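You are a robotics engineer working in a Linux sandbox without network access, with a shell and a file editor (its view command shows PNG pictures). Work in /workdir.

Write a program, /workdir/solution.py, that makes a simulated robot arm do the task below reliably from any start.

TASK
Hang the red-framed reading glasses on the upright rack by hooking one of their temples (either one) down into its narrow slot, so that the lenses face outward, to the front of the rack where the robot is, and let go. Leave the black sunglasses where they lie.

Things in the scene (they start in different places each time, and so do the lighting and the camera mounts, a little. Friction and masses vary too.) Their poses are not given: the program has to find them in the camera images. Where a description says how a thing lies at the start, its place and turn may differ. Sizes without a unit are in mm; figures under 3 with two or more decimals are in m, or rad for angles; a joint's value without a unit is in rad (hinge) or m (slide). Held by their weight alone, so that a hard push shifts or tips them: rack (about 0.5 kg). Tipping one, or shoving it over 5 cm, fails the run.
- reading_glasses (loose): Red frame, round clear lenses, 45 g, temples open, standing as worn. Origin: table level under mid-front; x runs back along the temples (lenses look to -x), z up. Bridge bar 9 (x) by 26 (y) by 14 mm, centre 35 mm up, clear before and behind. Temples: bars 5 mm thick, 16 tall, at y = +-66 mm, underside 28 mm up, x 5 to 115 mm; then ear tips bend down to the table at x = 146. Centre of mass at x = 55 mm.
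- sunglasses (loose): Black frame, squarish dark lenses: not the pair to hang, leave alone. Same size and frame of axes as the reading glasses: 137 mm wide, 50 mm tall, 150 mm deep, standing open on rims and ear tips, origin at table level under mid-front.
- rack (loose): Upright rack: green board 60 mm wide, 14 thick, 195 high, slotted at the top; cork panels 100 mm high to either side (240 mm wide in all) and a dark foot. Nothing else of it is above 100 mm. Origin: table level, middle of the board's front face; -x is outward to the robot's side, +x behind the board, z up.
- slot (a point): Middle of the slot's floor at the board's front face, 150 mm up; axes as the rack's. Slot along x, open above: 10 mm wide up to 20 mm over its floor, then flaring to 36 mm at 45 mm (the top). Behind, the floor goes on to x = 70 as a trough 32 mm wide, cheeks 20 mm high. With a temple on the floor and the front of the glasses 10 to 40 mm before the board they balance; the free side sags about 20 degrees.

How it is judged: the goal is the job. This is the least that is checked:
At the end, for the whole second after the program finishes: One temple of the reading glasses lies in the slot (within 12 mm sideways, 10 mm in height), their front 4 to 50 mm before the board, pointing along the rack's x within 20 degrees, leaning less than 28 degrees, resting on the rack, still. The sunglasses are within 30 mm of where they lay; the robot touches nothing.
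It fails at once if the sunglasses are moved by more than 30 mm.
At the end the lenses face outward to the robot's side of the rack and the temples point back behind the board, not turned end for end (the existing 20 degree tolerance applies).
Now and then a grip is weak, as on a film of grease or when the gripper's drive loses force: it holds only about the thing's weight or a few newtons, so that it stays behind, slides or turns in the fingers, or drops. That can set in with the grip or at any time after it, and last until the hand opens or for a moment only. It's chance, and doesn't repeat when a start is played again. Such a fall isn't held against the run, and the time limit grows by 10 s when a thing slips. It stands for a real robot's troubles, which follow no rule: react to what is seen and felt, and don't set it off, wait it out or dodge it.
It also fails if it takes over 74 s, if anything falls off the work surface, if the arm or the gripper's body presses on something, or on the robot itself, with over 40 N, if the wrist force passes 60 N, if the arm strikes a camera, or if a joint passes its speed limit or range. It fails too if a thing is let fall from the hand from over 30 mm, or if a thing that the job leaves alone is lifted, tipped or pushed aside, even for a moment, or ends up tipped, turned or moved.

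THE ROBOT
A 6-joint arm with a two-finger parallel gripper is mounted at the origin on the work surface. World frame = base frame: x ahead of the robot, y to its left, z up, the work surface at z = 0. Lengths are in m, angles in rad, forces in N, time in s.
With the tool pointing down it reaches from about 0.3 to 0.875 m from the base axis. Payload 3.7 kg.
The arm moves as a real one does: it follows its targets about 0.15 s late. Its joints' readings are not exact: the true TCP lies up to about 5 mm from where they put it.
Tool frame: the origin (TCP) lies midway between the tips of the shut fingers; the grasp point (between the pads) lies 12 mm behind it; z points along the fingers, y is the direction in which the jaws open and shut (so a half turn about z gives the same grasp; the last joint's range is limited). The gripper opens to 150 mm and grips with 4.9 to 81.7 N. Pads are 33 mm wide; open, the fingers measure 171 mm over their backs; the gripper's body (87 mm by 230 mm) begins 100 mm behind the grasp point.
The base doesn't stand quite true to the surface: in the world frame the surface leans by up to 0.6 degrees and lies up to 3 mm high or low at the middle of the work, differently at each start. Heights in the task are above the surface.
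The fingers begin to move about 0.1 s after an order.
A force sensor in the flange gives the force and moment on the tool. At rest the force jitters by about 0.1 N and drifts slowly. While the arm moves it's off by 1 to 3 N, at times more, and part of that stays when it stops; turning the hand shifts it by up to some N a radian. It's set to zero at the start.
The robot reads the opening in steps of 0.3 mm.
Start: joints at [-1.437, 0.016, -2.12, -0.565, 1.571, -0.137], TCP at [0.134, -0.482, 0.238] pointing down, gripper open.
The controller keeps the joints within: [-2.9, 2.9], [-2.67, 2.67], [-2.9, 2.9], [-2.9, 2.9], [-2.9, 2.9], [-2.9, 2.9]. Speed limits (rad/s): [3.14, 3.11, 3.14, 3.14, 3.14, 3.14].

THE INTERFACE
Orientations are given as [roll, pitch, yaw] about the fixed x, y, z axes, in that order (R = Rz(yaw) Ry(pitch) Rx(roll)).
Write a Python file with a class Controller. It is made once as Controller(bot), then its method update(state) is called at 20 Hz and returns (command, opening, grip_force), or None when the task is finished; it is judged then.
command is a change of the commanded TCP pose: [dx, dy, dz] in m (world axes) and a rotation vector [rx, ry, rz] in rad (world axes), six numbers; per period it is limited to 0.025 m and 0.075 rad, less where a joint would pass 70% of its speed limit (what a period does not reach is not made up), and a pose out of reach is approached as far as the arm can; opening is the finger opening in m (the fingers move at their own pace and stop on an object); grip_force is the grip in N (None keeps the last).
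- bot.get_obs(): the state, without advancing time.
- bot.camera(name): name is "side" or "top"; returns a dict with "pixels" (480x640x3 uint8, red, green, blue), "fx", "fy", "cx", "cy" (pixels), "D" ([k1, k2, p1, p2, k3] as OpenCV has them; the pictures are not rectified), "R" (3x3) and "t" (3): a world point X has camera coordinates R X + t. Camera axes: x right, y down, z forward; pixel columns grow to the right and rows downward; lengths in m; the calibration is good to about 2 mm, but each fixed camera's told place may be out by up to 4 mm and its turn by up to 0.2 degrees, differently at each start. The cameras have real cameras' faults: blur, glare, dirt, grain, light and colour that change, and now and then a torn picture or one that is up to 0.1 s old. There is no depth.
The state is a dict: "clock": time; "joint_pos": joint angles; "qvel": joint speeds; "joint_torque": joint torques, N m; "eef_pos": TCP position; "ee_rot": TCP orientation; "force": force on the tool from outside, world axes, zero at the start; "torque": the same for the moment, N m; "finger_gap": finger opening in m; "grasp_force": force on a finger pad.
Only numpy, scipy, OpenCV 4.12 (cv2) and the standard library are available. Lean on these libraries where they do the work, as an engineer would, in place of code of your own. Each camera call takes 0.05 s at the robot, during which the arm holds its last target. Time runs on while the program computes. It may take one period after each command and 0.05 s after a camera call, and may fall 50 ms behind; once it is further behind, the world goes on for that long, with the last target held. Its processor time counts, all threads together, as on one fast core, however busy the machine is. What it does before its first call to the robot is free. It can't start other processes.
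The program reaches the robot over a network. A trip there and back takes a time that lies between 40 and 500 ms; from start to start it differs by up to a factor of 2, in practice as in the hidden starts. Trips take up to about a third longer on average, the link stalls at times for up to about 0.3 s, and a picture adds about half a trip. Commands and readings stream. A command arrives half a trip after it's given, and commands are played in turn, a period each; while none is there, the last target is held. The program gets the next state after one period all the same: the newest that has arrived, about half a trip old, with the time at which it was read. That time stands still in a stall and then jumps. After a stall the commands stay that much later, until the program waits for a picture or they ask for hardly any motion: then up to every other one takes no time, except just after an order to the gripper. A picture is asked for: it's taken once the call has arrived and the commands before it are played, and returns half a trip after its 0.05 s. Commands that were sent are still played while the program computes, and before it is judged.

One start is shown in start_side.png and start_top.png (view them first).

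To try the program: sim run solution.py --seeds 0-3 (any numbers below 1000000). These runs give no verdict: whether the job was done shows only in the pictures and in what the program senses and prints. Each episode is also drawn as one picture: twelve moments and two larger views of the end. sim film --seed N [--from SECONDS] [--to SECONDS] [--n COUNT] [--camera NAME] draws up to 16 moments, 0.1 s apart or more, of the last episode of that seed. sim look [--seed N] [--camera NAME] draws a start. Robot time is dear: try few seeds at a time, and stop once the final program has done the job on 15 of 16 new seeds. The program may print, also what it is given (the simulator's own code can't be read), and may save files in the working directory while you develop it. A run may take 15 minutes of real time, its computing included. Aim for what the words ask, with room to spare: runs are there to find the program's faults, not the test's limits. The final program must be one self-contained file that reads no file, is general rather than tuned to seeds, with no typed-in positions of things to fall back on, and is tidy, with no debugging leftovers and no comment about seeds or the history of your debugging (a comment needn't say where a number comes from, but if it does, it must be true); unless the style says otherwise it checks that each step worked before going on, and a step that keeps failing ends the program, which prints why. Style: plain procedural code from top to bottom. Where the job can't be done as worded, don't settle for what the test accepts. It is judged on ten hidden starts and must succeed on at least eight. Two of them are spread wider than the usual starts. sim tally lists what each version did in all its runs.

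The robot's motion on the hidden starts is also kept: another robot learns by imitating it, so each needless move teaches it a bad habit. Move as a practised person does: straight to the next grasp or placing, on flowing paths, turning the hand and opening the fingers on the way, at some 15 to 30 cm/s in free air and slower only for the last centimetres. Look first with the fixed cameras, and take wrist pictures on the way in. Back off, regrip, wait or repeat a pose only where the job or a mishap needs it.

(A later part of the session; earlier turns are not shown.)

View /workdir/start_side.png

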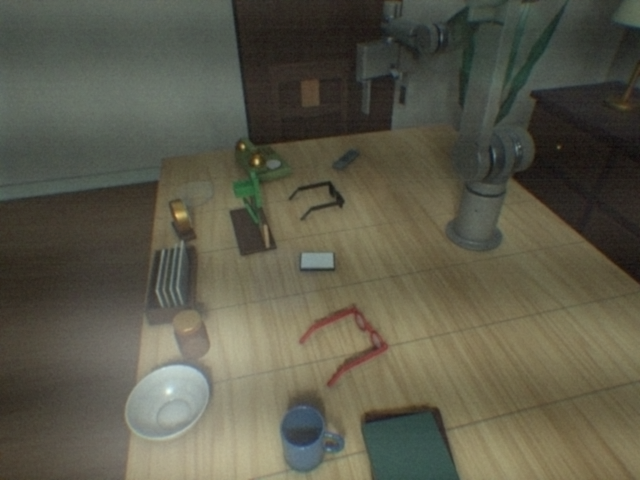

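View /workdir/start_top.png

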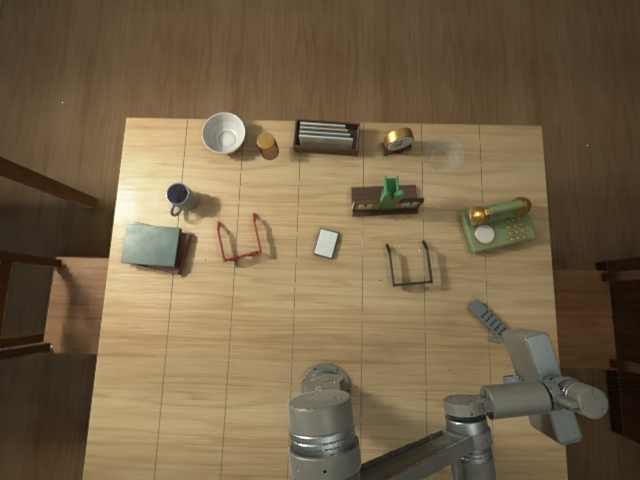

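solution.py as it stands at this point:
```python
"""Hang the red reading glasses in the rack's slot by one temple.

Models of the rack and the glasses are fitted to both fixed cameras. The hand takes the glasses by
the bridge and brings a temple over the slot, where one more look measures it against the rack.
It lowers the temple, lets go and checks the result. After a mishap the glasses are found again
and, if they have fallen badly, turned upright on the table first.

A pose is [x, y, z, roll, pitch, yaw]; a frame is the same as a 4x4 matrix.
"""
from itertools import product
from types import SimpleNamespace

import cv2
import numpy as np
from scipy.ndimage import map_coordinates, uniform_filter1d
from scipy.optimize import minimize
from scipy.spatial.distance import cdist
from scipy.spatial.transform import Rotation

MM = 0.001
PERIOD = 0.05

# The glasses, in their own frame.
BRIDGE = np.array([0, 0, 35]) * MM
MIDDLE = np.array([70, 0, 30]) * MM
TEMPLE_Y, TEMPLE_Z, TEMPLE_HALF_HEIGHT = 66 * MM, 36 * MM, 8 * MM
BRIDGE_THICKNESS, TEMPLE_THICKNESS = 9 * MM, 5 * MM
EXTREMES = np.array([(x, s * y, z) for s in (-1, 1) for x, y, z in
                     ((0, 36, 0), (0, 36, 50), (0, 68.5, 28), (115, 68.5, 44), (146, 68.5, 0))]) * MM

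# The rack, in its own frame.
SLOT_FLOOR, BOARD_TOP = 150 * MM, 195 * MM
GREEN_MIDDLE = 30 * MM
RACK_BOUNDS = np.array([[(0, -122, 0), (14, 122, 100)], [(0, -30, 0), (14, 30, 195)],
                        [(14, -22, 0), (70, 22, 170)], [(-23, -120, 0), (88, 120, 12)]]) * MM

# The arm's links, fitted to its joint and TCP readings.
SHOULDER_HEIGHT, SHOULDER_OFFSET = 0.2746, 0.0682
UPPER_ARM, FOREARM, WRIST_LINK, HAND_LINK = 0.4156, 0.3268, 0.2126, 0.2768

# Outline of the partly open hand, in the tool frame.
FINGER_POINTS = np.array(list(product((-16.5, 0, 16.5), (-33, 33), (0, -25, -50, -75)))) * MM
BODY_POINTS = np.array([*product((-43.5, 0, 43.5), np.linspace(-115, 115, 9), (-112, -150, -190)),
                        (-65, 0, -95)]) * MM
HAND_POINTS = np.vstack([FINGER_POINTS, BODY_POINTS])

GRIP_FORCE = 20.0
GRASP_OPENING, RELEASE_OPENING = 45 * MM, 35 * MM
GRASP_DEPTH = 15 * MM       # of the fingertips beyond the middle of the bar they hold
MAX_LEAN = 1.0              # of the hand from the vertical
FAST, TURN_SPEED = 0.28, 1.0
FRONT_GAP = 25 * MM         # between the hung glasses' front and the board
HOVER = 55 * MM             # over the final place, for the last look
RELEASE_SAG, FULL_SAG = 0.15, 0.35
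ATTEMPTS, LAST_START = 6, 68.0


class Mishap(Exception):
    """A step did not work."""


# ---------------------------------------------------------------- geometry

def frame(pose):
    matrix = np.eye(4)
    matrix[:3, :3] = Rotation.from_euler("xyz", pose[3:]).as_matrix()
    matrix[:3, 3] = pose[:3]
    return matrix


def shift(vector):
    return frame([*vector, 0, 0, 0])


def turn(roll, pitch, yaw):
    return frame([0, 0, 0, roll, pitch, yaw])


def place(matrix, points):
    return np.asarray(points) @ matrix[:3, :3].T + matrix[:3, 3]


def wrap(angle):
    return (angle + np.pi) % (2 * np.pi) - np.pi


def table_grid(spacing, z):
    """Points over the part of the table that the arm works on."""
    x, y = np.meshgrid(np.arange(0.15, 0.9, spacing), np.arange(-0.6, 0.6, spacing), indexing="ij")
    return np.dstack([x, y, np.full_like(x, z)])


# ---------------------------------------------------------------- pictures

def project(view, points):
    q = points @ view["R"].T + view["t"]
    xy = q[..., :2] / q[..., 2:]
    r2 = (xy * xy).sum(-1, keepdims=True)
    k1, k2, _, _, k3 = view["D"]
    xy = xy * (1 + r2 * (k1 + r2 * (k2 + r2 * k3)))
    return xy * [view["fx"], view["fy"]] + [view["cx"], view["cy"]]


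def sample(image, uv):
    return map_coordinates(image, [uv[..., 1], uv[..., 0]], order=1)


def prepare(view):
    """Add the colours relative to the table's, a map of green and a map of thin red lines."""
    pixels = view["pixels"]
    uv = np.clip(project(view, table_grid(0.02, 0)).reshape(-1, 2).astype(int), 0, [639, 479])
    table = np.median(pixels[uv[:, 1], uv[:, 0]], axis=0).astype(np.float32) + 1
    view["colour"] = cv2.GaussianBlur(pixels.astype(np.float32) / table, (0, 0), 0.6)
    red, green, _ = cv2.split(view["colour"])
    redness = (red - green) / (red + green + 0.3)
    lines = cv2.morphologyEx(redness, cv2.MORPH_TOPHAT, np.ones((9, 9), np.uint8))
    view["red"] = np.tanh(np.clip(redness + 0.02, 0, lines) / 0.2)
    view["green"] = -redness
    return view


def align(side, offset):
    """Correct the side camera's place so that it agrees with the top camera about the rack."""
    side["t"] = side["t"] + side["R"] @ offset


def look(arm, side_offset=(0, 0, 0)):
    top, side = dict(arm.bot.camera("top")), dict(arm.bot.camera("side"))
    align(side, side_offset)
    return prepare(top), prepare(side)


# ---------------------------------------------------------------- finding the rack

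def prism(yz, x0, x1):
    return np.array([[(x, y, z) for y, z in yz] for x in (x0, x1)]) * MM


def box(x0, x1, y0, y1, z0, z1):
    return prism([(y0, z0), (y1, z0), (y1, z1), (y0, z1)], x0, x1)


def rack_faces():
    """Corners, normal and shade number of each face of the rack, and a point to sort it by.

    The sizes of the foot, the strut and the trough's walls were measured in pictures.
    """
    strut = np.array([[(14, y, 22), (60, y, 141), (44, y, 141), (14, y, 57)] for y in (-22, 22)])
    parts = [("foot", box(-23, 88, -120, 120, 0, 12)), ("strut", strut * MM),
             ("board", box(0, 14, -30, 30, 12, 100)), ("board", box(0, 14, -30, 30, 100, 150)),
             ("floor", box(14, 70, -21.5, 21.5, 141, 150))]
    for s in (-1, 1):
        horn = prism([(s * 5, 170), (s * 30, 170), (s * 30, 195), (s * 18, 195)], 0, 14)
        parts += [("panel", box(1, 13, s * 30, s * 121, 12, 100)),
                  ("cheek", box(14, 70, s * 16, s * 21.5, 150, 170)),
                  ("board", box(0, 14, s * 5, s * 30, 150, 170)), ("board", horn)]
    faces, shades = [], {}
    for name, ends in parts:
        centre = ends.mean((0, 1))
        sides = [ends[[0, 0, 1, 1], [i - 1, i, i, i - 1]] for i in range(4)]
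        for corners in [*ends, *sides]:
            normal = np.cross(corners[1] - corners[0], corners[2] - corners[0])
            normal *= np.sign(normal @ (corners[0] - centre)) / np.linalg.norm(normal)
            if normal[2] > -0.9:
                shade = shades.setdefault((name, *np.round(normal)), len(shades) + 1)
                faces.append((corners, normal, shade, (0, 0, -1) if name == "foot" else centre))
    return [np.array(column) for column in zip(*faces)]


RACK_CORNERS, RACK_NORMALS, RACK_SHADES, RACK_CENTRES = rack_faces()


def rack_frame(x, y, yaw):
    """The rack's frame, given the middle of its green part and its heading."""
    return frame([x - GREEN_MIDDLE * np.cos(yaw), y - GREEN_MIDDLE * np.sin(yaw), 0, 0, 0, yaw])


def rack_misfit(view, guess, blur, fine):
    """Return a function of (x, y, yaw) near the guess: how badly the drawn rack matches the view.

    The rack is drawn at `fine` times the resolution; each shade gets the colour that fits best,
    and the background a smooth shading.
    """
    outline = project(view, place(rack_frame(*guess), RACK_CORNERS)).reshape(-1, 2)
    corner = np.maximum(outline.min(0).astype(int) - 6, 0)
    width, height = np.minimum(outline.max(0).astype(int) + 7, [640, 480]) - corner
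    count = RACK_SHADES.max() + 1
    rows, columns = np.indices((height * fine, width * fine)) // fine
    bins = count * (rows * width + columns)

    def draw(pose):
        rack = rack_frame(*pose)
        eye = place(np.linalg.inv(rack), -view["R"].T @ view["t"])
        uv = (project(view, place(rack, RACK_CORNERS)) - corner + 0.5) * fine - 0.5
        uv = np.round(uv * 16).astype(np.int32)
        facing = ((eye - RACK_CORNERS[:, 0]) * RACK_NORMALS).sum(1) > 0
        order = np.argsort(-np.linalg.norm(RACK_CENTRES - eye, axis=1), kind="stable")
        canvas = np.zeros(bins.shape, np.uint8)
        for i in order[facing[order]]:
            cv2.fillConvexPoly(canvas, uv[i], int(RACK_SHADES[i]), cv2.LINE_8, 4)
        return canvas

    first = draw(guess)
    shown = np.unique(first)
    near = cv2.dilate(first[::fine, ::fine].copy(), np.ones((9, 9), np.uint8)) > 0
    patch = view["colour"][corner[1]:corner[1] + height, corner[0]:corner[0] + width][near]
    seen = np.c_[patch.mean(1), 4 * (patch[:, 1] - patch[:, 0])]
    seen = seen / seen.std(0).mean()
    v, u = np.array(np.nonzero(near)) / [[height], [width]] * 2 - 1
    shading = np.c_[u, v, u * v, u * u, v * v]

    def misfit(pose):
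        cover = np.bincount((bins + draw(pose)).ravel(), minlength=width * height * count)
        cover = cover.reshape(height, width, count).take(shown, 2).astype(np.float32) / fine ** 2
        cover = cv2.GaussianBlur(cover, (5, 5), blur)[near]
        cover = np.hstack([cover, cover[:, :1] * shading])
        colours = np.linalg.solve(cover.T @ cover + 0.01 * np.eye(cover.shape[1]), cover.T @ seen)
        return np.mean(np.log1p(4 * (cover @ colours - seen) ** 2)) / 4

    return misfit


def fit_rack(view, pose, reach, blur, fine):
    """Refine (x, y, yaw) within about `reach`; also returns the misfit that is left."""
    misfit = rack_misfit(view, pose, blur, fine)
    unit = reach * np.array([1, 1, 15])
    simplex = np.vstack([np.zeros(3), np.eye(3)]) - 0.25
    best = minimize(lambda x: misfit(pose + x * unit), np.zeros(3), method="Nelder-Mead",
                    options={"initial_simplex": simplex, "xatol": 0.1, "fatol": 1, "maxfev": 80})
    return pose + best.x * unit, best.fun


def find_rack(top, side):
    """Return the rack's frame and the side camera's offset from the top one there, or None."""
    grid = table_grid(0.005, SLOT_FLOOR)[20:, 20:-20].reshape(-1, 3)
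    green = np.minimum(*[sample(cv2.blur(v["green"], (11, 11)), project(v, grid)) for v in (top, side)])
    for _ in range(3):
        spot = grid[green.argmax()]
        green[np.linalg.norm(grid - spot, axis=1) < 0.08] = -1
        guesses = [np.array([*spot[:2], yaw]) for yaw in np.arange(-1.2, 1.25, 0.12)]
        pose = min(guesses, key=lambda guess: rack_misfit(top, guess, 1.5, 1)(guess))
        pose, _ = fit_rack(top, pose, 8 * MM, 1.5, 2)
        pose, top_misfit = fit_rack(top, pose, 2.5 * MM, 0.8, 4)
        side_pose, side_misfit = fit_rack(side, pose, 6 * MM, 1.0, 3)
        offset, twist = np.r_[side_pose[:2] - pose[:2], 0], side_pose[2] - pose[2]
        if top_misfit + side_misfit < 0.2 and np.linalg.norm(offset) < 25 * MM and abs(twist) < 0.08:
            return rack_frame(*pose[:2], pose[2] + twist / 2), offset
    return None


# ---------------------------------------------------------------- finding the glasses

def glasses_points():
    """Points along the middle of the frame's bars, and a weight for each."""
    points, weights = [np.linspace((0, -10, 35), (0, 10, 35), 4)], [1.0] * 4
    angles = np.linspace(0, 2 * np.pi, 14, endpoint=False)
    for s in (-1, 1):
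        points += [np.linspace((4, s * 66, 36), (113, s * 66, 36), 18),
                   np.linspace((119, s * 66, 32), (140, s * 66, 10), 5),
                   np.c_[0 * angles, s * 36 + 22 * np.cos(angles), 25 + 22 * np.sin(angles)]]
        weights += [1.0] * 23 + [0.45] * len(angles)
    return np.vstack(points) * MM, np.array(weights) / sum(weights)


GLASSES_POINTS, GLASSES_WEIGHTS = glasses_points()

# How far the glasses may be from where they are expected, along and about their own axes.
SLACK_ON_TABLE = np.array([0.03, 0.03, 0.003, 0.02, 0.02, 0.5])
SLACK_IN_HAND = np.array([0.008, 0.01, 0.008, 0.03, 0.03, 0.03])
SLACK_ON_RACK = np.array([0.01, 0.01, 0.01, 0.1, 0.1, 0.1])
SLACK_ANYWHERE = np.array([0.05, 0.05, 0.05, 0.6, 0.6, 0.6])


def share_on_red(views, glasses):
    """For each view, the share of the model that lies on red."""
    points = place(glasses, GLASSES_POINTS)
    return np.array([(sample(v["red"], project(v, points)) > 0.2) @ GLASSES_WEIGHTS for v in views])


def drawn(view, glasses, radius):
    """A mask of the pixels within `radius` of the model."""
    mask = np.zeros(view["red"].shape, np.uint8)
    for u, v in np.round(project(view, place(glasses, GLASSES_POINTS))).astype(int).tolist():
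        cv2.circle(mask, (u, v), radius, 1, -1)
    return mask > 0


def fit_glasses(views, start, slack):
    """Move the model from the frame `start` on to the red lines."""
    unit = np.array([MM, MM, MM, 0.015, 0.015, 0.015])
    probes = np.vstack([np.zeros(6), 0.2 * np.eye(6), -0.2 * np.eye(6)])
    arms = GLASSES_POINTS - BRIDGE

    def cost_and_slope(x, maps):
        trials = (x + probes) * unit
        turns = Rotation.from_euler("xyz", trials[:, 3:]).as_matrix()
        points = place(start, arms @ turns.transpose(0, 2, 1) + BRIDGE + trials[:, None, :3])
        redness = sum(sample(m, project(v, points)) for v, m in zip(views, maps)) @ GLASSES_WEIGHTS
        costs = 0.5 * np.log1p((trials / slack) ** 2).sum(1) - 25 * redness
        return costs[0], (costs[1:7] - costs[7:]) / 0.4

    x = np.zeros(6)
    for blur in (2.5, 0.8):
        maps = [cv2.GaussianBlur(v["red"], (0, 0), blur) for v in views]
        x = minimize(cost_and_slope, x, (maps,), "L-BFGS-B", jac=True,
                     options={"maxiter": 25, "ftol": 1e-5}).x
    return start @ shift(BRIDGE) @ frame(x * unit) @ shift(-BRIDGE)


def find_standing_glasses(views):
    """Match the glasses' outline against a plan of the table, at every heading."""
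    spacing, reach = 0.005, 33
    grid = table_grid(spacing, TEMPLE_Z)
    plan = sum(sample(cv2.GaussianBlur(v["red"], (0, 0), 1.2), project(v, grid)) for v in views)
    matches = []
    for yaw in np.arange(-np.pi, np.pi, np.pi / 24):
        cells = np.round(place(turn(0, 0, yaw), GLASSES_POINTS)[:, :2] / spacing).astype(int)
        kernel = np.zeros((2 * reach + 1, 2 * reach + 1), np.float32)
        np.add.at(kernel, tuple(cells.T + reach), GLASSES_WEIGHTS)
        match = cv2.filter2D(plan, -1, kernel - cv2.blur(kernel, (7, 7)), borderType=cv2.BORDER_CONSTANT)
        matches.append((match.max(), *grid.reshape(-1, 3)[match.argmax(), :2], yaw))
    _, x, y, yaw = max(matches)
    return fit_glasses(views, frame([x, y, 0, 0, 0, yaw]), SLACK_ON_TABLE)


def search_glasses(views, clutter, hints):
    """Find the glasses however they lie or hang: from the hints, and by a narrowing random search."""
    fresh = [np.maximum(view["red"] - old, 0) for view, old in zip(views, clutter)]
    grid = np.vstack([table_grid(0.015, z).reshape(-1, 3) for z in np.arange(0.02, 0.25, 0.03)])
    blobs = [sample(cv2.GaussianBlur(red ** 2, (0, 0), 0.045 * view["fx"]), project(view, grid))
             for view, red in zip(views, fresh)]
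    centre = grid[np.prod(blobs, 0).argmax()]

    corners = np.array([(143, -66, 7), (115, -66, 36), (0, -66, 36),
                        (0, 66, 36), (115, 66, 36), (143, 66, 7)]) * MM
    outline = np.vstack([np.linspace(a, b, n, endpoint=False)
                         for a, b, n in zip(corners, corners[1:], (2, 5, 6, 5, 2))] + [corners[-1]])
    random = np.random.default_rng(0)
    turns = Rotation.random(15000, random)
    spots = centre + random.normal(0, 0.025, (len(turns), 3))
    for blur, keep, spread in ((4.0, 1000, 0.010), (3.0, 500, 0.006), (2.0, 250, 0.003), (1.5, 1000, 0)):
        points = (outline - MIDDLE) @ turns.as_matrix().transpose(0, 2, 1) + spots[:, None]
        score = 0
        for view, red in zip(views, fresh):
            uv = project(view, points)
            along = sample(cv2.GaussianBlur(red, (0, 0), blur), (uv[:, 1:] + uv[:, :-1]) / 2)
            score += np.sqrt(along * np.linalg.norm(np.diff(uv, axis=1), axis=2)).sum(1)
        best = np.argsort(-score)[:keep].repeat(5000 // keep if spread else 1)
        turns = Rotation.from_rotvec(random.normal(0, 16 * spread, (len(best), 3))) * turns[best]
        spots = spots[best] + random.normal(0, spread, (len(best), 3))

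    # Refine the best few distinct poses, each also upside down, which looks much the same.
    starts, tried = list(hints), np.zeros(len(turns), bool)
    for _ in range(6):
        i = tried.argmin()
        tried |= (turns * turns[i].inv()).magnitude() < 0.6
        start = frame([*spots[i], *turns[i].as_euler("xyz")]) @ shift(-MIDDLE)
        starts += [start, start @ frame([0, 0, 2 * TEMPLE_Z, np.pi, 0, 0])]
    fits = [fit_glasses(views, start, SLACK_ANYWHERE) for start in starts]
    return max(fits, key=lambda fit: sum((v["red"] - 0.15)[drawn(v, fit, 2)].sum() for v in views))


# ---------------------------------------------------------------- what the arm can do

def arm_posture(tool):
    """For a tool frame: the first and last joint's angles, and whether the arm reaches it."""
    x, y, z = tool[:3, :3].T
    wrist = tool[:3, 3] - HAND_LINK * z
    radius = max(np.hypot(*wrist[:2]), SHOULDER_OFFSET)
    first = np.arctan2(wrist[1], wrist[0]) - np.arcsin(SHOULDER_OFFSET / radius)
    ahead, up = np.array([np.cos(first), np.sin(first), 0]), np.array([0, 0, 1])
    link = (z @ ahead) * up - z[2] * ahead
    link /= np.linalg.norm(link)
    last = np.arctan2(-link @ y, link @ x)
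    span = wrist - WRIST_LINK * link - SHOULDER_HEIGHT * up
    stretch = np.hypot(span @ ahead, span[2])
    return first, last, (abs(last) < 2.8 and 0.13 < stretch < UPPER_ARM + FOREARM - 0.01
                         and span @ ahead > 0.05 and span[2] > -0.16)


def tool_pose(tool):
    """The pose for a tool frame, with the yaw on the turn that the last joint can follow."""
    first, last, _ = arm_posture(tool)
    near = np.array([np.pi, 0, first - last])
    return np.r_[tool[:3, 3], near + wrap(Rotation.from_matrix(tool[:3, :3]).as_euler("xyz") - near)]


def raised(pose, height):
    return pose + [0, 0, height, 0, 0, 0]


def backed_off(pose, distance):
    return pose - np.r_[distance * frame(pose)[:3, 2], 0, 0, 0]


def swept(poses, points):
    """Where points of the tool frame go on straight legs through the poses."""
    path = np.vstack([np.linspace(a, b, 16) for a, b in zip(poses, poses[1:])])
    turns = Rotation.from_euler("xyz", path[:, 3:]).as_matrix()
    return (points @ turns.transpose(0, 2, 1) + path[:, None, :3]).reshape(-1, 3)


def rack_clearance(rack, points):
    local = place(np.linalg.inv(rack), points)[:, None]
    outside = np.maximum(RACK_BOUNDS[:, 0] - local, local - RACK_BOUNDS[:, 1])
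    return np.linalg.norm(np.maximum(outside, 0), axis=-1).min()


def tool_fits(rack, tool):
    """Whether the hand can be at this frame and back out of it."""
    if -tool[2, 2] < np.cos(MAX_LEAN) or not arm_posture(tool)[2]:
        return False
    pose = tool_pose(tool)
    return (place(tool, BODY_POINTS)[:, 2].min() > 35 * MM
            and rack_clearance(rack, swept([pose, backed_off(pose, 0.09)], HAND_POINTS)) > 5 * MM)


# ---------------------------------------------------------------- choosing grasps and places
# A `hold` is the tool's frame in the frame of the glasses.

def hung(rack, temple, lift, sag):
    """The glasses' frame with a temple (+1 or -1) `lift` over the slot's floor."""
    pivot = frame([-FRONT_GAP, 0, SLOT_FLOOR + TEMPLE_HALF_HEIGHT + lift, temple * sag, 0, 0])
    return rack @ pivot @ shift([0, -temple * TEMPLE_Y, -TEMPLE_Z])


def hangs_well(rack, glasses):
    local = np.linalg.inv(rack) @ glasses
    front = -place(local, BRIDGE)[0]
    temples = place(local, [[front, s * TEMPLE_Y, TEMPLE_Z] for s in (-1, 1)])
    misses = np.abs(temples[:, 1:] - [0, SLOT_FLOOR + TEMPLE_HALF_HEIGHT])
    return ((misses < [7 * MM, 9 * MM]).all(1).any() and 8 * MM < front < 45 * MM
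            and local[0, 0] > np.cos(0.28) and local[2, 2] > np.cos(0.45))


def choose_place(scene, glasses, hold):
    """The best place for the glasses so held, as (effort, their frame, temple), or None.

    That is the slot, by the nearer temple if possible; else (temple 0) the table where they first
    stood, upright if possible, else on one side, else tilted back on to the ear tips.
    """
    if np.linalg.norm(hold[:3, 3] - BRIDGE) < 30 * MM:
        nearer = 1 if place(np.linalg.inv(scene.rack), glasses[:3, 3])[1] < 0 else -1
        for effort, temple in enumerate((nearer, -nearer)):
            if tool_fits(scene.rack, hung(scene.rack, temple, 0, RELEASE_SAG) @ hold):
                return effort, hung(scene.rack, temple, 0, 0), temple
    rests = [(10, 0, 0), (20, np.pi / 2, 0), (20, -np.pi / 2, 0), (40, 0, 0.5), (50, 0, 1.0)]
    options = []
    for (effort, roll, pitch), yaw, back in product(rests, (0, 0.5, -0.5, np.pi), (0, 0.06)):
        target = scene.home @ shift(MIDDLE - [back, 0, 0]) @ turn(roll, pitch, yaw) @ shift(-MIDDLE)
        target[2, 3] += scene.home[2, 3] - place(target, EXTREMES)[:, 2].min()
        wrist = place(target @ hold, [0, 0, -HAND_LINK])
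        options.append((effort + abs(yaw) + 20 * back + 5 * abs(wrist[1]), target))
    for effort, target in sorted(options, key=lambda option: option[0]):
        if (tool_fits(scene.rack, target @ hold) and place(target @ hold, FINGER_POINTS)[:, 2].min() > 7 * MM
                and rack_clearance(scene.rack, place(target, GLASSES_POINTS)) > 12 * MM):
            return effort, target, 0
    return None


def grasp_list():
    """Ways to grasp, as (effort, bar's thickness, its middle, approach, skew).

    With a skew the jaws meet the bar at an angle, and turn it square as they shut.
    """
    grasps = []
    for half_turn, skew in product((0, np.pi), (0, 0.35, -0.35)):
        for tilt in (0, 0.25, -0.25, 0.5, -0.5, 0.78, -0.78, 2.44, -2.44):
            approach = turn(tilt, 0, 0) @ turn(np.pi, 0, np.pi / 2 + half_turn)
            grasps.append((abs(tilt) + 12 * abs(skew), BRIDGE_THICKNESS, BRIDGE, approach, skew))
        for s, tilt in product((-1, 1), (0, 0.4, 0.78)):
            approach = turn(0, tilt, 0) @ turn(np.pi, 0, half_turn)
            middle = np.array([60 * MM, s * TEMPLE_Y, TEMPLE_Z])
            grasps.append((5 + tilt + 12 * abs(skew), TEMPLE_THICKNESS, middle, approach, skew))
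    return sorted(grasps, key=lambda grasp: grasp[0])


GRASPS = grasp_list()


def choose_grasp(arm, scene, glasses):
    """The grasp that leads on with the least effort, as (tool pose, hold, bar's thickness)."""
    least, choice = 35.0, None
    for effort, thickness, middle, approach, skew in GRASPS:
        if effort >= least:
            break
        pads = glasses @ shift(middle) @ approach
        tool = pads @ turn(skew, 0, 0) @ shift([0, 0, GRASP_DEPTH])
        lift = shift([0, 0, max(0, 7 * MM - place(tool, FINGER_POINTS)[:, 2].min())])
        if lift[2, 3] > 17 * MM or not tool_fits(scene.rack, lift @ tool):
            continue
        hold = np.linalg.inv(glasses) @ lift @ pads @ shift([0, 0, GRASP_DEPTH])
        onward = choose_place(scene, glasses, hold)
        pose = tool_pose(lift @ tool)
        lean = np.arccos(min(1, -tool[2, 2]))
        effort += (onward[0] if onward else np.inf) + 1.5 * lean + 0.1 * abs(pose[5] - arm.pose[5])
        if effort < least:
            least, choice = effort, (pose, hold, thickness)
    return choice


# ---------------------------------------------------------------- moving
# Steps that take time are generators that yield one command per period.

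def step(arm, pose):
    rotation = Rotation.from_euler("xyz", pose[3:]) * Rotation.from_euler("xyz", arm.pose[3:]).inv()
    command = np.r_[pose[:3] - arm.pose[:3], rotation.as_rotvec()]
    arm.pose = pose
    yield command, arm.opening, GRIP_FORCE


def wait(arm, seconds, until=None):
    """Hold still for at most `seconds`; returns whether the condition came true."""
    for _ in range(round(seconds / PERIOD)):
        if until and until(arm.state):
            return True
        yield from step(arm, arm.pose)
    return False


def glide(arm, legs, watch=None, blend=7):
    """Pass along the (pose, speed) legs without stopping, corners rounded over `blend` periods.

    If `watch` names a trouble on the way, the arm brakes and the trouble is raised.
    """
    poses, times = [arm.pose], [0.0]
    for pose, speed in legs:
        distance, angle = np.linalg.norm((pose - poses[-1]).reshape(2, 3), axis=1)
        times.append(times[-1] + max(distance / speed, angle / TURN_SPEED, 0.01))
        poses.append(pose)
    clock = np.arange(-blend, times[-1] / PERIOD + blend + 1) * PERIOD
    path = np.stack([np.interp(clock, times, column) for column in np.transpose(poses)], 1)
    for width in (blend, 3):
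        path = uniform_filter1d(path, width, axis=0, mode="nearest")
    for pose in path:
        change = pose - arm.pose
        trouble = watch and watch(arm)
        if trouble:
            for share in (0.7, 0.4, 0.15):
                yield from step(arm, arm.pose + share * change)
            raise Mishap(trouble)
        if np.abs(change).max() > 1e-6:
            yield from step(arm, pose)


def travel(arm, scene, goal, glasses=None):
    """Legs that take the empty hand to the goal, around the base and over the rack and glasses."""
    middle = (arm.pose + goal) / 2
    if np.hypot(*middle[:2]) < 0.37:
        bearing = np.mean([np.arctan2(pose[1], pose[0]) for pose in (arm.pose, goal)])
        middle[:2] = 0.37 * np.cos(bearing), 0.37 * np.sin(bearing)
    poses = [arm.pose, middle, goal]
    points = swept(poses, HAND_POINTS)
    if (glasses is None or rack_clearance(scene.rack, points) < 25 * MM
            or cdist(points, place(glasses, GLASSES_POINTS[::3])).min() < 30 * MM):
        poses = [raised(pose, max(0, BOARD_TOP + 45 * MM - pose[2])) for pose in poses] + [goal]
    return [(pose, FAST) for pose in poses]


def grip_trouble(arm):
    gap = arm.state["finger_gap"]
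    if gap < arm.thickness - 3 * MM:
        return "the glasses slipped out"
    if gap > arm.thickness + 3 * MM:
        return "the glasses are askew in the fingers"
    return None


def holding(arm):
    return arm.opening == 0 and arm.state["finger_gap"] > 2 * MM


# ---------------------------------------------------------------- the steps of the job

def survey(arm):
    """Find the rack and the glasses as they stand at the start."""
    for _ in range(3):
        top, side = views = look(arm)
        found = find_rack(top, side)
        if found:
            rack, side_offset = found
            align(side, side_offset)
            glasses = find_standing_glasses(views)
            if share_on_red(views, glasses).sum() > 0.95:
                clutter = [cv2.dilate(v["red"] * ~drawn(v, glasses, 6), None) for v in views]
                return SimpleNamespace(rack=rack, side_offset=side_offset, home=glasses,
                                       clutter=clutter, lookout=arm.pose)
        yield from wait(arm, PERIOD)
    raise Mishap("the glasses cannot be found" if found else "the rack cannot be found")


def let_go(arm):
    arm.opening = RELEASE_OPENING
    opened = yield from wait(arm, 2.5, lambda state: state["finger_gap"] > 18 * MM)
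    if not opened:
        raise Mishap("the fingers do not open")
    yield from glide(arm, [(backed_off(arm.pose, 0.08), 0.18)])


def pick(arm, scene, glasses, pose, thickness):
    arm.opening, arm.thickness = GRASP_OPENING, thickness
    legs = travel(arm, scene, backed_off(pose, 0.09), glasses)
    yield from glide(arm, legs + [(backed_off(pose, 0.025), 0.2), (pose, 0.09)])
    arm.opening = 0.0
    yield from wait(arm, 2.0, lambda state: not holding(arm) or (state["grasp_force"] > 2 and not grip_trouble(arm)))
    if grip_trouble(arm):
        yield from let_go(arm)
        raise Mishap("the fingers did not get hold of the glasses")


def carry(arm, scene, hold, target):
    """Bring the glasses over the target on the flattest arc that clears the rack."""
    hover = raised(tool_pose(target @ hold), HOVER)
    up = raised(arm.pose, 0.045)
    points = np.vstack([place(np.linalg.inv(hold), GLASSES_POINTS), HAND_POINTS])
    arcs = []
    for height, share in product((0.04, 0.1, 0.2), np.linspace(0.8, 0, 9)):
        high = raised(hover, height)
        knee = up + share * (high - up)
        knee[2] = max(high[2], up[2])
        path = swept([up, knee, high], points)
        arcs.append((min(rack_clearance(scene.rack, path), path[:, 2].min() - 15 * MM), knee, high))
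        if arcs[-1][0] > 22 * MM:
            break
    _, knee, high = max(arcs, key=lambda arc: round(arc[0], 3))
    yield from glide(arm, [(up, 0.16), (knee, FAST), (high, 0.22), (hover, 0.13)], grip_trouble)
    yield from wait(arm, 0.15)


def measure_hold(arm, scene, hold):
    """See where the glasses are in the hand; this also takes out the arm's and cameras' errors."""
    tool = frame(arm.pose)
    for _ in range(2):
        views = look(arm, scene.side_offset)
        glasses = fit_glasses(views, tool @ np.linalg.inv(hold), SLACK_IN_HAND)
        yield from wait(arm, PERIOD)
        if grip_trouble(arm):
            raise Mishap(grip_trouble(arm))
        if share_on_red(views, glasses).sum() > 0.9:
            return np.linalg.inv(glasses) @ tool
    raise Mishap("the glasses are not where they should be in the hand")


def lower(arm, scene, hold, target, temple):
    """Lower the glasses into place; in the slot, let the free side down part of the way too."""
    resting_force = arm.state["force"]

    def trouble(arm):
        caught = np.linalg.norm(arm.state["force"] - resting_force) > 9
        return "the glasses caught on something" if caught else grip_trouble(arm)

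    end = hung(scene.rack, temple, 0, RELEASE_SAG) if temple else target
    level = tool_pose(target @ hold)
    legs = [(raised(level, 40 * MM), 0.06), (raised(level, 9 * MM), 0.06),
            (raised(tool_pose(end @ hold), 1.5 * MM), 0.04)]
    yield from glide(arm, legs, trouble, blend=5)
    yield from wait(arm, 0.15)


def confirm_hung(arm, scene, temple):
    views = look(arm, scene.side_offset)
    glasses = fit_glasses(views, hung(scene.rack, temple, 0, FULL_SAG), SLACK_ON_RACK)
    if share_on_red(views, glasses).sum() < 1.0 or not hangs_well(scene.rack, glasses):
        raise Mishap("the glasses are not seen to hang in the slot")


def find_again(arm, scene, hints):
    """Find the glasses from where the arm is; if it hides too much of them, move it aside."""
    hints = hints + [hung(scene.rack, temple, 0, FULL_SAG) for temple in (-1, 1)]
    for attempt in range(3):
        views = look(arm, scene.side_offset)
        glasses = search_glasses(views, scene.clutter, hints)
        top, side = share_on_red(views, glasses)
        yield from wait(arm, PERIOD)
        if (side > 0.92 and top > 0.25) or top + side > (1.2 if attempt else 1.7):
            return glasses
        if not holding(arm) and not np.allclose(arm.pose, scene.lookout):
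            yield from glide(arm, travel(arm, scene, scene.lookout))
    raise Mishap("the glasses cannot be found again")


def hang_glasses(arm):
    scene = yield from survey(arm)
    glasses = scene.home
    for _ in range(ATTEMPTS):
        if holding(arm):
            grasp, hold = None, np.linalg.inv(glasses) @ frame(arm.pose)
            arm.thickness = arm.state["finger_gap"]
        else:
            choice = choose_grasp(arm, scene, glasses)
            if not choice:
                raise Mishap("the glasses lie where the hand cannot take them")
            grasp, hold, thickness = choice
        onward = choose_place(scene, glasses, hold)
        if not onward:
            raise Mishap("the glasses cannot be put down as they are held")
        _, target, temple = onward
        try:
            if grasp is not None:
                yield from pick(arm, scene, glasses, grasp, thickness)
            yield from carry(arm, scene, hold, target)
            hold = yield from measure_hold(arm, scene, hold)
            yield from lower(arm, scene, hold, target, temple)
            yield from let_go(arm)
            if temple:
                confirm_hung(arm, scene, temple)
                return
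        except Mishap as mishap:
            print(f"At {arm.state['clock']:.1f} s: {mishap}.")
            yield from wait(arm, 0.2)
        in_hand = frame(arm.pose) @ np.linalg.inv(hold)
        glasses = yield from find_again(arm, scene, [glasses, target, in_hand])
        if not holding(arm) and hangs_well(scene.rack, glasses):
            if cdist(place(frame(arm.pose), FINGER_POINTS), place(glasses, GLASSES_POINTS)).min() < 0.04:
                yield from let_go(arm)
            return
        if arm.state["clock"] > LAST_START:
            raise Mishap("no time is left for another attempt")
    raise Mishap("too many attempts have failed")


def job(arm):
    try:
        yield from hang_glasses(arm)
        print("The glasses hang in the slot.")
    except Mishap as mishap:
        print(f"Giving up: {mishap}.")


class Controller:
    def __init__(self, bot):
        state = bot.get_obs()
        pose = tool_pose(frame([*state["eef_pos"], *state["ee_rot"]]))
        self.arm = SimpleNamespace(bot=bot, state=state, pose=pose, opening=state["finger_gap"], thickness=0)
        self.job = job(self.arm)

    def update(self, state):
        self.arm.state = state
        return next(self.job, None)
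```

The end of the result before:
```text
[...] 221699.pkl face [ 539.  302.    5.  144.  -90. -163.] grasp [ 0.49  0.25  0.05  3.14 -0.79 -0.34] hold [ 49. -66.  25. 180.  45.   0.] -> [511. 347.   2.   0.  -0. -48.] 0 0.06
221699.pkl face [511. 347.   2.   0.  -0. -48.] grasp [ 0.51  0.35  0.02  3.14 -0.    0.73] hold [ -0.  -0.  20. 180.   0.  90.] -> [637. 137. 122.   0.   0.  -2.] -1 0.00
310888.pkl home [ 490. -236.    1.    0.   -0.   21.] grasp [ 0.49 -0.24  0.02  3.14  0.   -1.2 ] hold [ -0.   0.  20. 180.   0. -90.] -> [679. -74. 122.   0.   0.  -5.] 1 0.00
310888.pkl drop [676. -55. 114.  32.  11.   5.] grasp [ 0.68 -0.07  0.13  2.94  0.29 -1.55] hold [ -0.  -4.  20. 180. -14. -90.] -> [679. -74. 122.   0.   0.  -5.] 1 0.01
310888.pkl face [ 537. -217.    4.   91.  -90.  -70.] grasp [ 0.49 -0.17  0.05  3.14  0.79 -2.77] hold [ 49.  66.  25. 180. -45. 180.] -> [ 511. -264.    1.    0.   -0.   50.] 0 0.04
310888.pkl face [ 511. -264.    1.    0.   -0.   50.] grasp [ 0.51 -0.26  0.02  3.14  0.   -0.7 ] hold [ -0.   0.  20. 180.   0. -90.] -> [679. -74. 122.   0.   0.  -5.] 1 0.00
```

```bash
cd /workdir; python3 - <<'E'
s=open('solution.py').read()
s=s.replace('''        yield from wait(arm, PERIOD)
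        if (side > 0.92''','''        yield from wait(arm, PERIOD)
        arm.pose = measured_pose(arm.state)
        if (side > 0.92''').replace("np.allclose(arm.pose, scene.lookout)","np.allclose(arm.pose, scene.lookout, atol=0.02)")
s=s.replace('''def raised(pose''','''def measured_pose(state):
    return tool_pose(frame([*state["eef_pos"], *state["ee_rot"]]))


def raised(pose''').replace('''        pose = tool_pose(frame([*state["eef_pos"], *state["ee_rot"]]))
        self.arm = SimpleNamespace(bot=bot, state=state, pose=pose, opening=state["finger_gap"], thickness=0)''','''        self.arm = SimpleNamespace(bot=bot, state=state, pose=measured_pose(state),
                                   opening=state["finger_gap"], thickness=0)''')
open('solution.py','w').write(s)
E
(cat solution.py hook.py; echo "DROPS={113022:22,310888:32,1369:40,10808:38}") > dev.py; sim run dev.py --seeds 0,1,6
```

```text
seed 0: ran (42.94 s, 2.56 s of it while the program computed)
  peaks (forces smoothed over 0.04 s; joint_speed as a share of its limit): {'wrist_N': 6.56, 'joint_speed': 0.67}
  printed:
    0.0 seen [450.5, 183.0, 1.1, 0.1, -0.1, -21.9] [0.78 0.99]
    0.0 start rack [683.0, 144.9, 0.0, 0.0, 0.0, 10.1] gl [450.5, 183.0, 1.1, 0.1, -0.1, -21.9] off [-5.1 -0.2  0. ]
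    0.0 grasp [ 0.45  0.18  0.02  3.14  0.   -1.95] hold [0.0, 0.0, 20.0, 180.0, 0.0, -90.0]
    At 7.2 s: the glasses are askew in the fingers.
    7.4 seen [525.9, 190.2, 44.9, 179.6, -1.6, 175.1] [0.13 1.  ]
    12.8 seen [526.3, 192.6, 47.8, 179.5, -0.0, 176.2] [0.79 1.  ]
    14.4 hangs False [-145.9, 74.5, 47.8, 179.5, -0.0, 166.1]
    14.4 grasp [ 0.53  0.2   0.02  3.14  0.71 -1.64] hold [0.0, 9.8, 30.1, -0.0, -40.2, -90.0]
    23.2 carried to [439.3, 155.1, 69.5, -89.9, -0.1, -21.9] grip 20.0
    24.1 seen [445.9, 152.7, 125.5, -89.9, -0.0, -21.9] [0.87 1.  ]
    24.1 hold err [7.0, -1.0, 0.3, -0.1, -0.0, 0.1]
    26.9 seen [438.5, 153.8, 70.8, -89.0, -0.9, -22.0] [0.66 1.  ]
    28.8 hangs False [-239.1, 51.6, 70.8, -89.0, -0.9, -32.1]
    28.8 grasp [0.45 0.18 0.06 3.12 0.77 1.17] hold [-0.0, 10.5, 24.3, 180.0, -44.7, 90.0]
    36.6 carried to [669.9, 75.5, 122.0, 0.0, 0.0, 10.1] grip 20.0
    37.6 seen [674.5, 71.1, 167.3, -0.1, 0.2, 9.4] [0.45 0.88]
    37.6 hold err [3.7, -5.2, -9.7, -0.1, 0.2, -0.7]
    40.6 seen [668.3, 94.3, 103.5, 22.6, 0.1, 9.7] [0.86 0.71]
    40.6 hangs True [-23.3, -47.3, 103.5, 22.6, 0.1, -0.4]
    The glasses hang in the slot.
    LOG 113022
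seed 1: ran (26.78 s, 1.62 s of it while the program computed)
  peaks (forces smoothed over 0.04 s; joint_speed as a share of its limit): {'wrist_N': 6.16, 'joint_speed': 0.25}
  printed:
    0.0 seen [490.4, -235.6, 0.7, 0.2, -0.0, 21.5] [1.   0.93]
    0.0 start rack [709.7, -11.1, 0.0, 0.0, 0.0, -5.3] gl [490.4, -235.6, 0.7, 0.2, -0.0, 21.5] off [ 4.3 -2.3  0. ]
    0.0 grasp [ 0.49 -0.24  0.02  3.14  0.   -1.2 ] hold [-0.0, 0.0, 20.0, 180.0, 0.0, -90.0]
    At 6.8 s: the glasses are askew in the fingers.
    7.1 seen [674.9, -55.6, 112.6, 31.4, 10.1, 4.9] [0.48 0.74]
    12.0 seen [675.1, -55.4, 112.1, 31.3, 9.9, 4.1] [1.   0.74]
    13.9 hangs False [-30.3, -47.4, 112.1, 31.3, 9.9, 9.4]
    13.9 grasp [ 0.68 -0.07  0.13  2.96  0.29 -1.55] hold [-0.0, -3.7, 20.5, 180.0, -14.3, -90.0]
    19.9 carried to [678.7, -74.5, 122.0, 0.0, 0.0, -5.3] grip 20.0
    21.0 seen [676.9, -76.7, 179.9, -1.2, -0.1, -5.5] [0.48 0.99]
    21.0 hold err [-1.6, -2.4, 2.9, -1.2, -0.1, -0.2]
    24.1 seen [681.2, -54.4, 102.8, 22.0, -0.6, -4.9] [0.56 0.7 ]
    24.1 hangs True [-24.4, -45.8, 102.8, 22.0, -0.6, 0.4]
    The glasses hang in the slot.
    LOG 310888
seed 6: ran (24.56 s, 0.62 s of it while the program computed)
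  peaks (forces smoothed over 0.04 s; joint_speed as a share of its limit): {'wrist_N': 4.69, 'joint_speed': 0.4}
  printed:
    0.0 seen [376.5, 326.4, -1.2, -0.0, 0.2, -6.0] [1.   0.99]
    0.0 start rack [549.9, -181.2, 0.0, 0.0, 0.0, -14.1] gl [376.5, 326.4, -1.2, -0.0, 0.2, -6.0] off [-0.7 -1.2  0. ]
    0.0 grasp [ 0.38  0.33  0.02  3.14 -0.   -1.68] hold [0.0, 0.0, 20.0, 180.0, 0.0, -90.0]
    At 9.2 s: the glasses are askew in the fingers.
    9.4 seen [517.8, -15.9, 42.6, -35.2, 3.1, -33.4] [0.89 0.99]
    11.5 hangs False [-71.4, 152.6, 42.6, -35.2, 3.1, -19.3]
    11.5 grasp [ 0.53 -0.    0.06  3.08 -0.36 -2.13] hold [0.0, 3.7, 20.5, 180.0, 14.3, -90.0]
    16.4 carried to [541.7, -111.2, 122.0, 0.0, 0.0, -14.1] grip 20.0
    18.0 seen [543.5, -114.7, 179.6, 0.1, -0.1, -14.1] [0.48 0.95]
    18.0 hold err [2.6, -3.1, 2.6, 0.1, -0.1, -0.0]
    21.3 seen [537.0, -127.7, 99.2, -21.7, 0.7, -14.4] [0.48 0.7 ]
    21.3 hangs True [-25.6, 48.8, 99.2, -21.7, 0.7, -0.3]
    The glasses hang in the slot.
    LOG 10808
seed 0 drawn, picture: /workdir/pics/film_26_0.png
seed 1 drawn, picture: /workdir/pics/film_26_1.png
seed 6 drawn, picture: /workdir/pics/film_26_6.png
3 run
```

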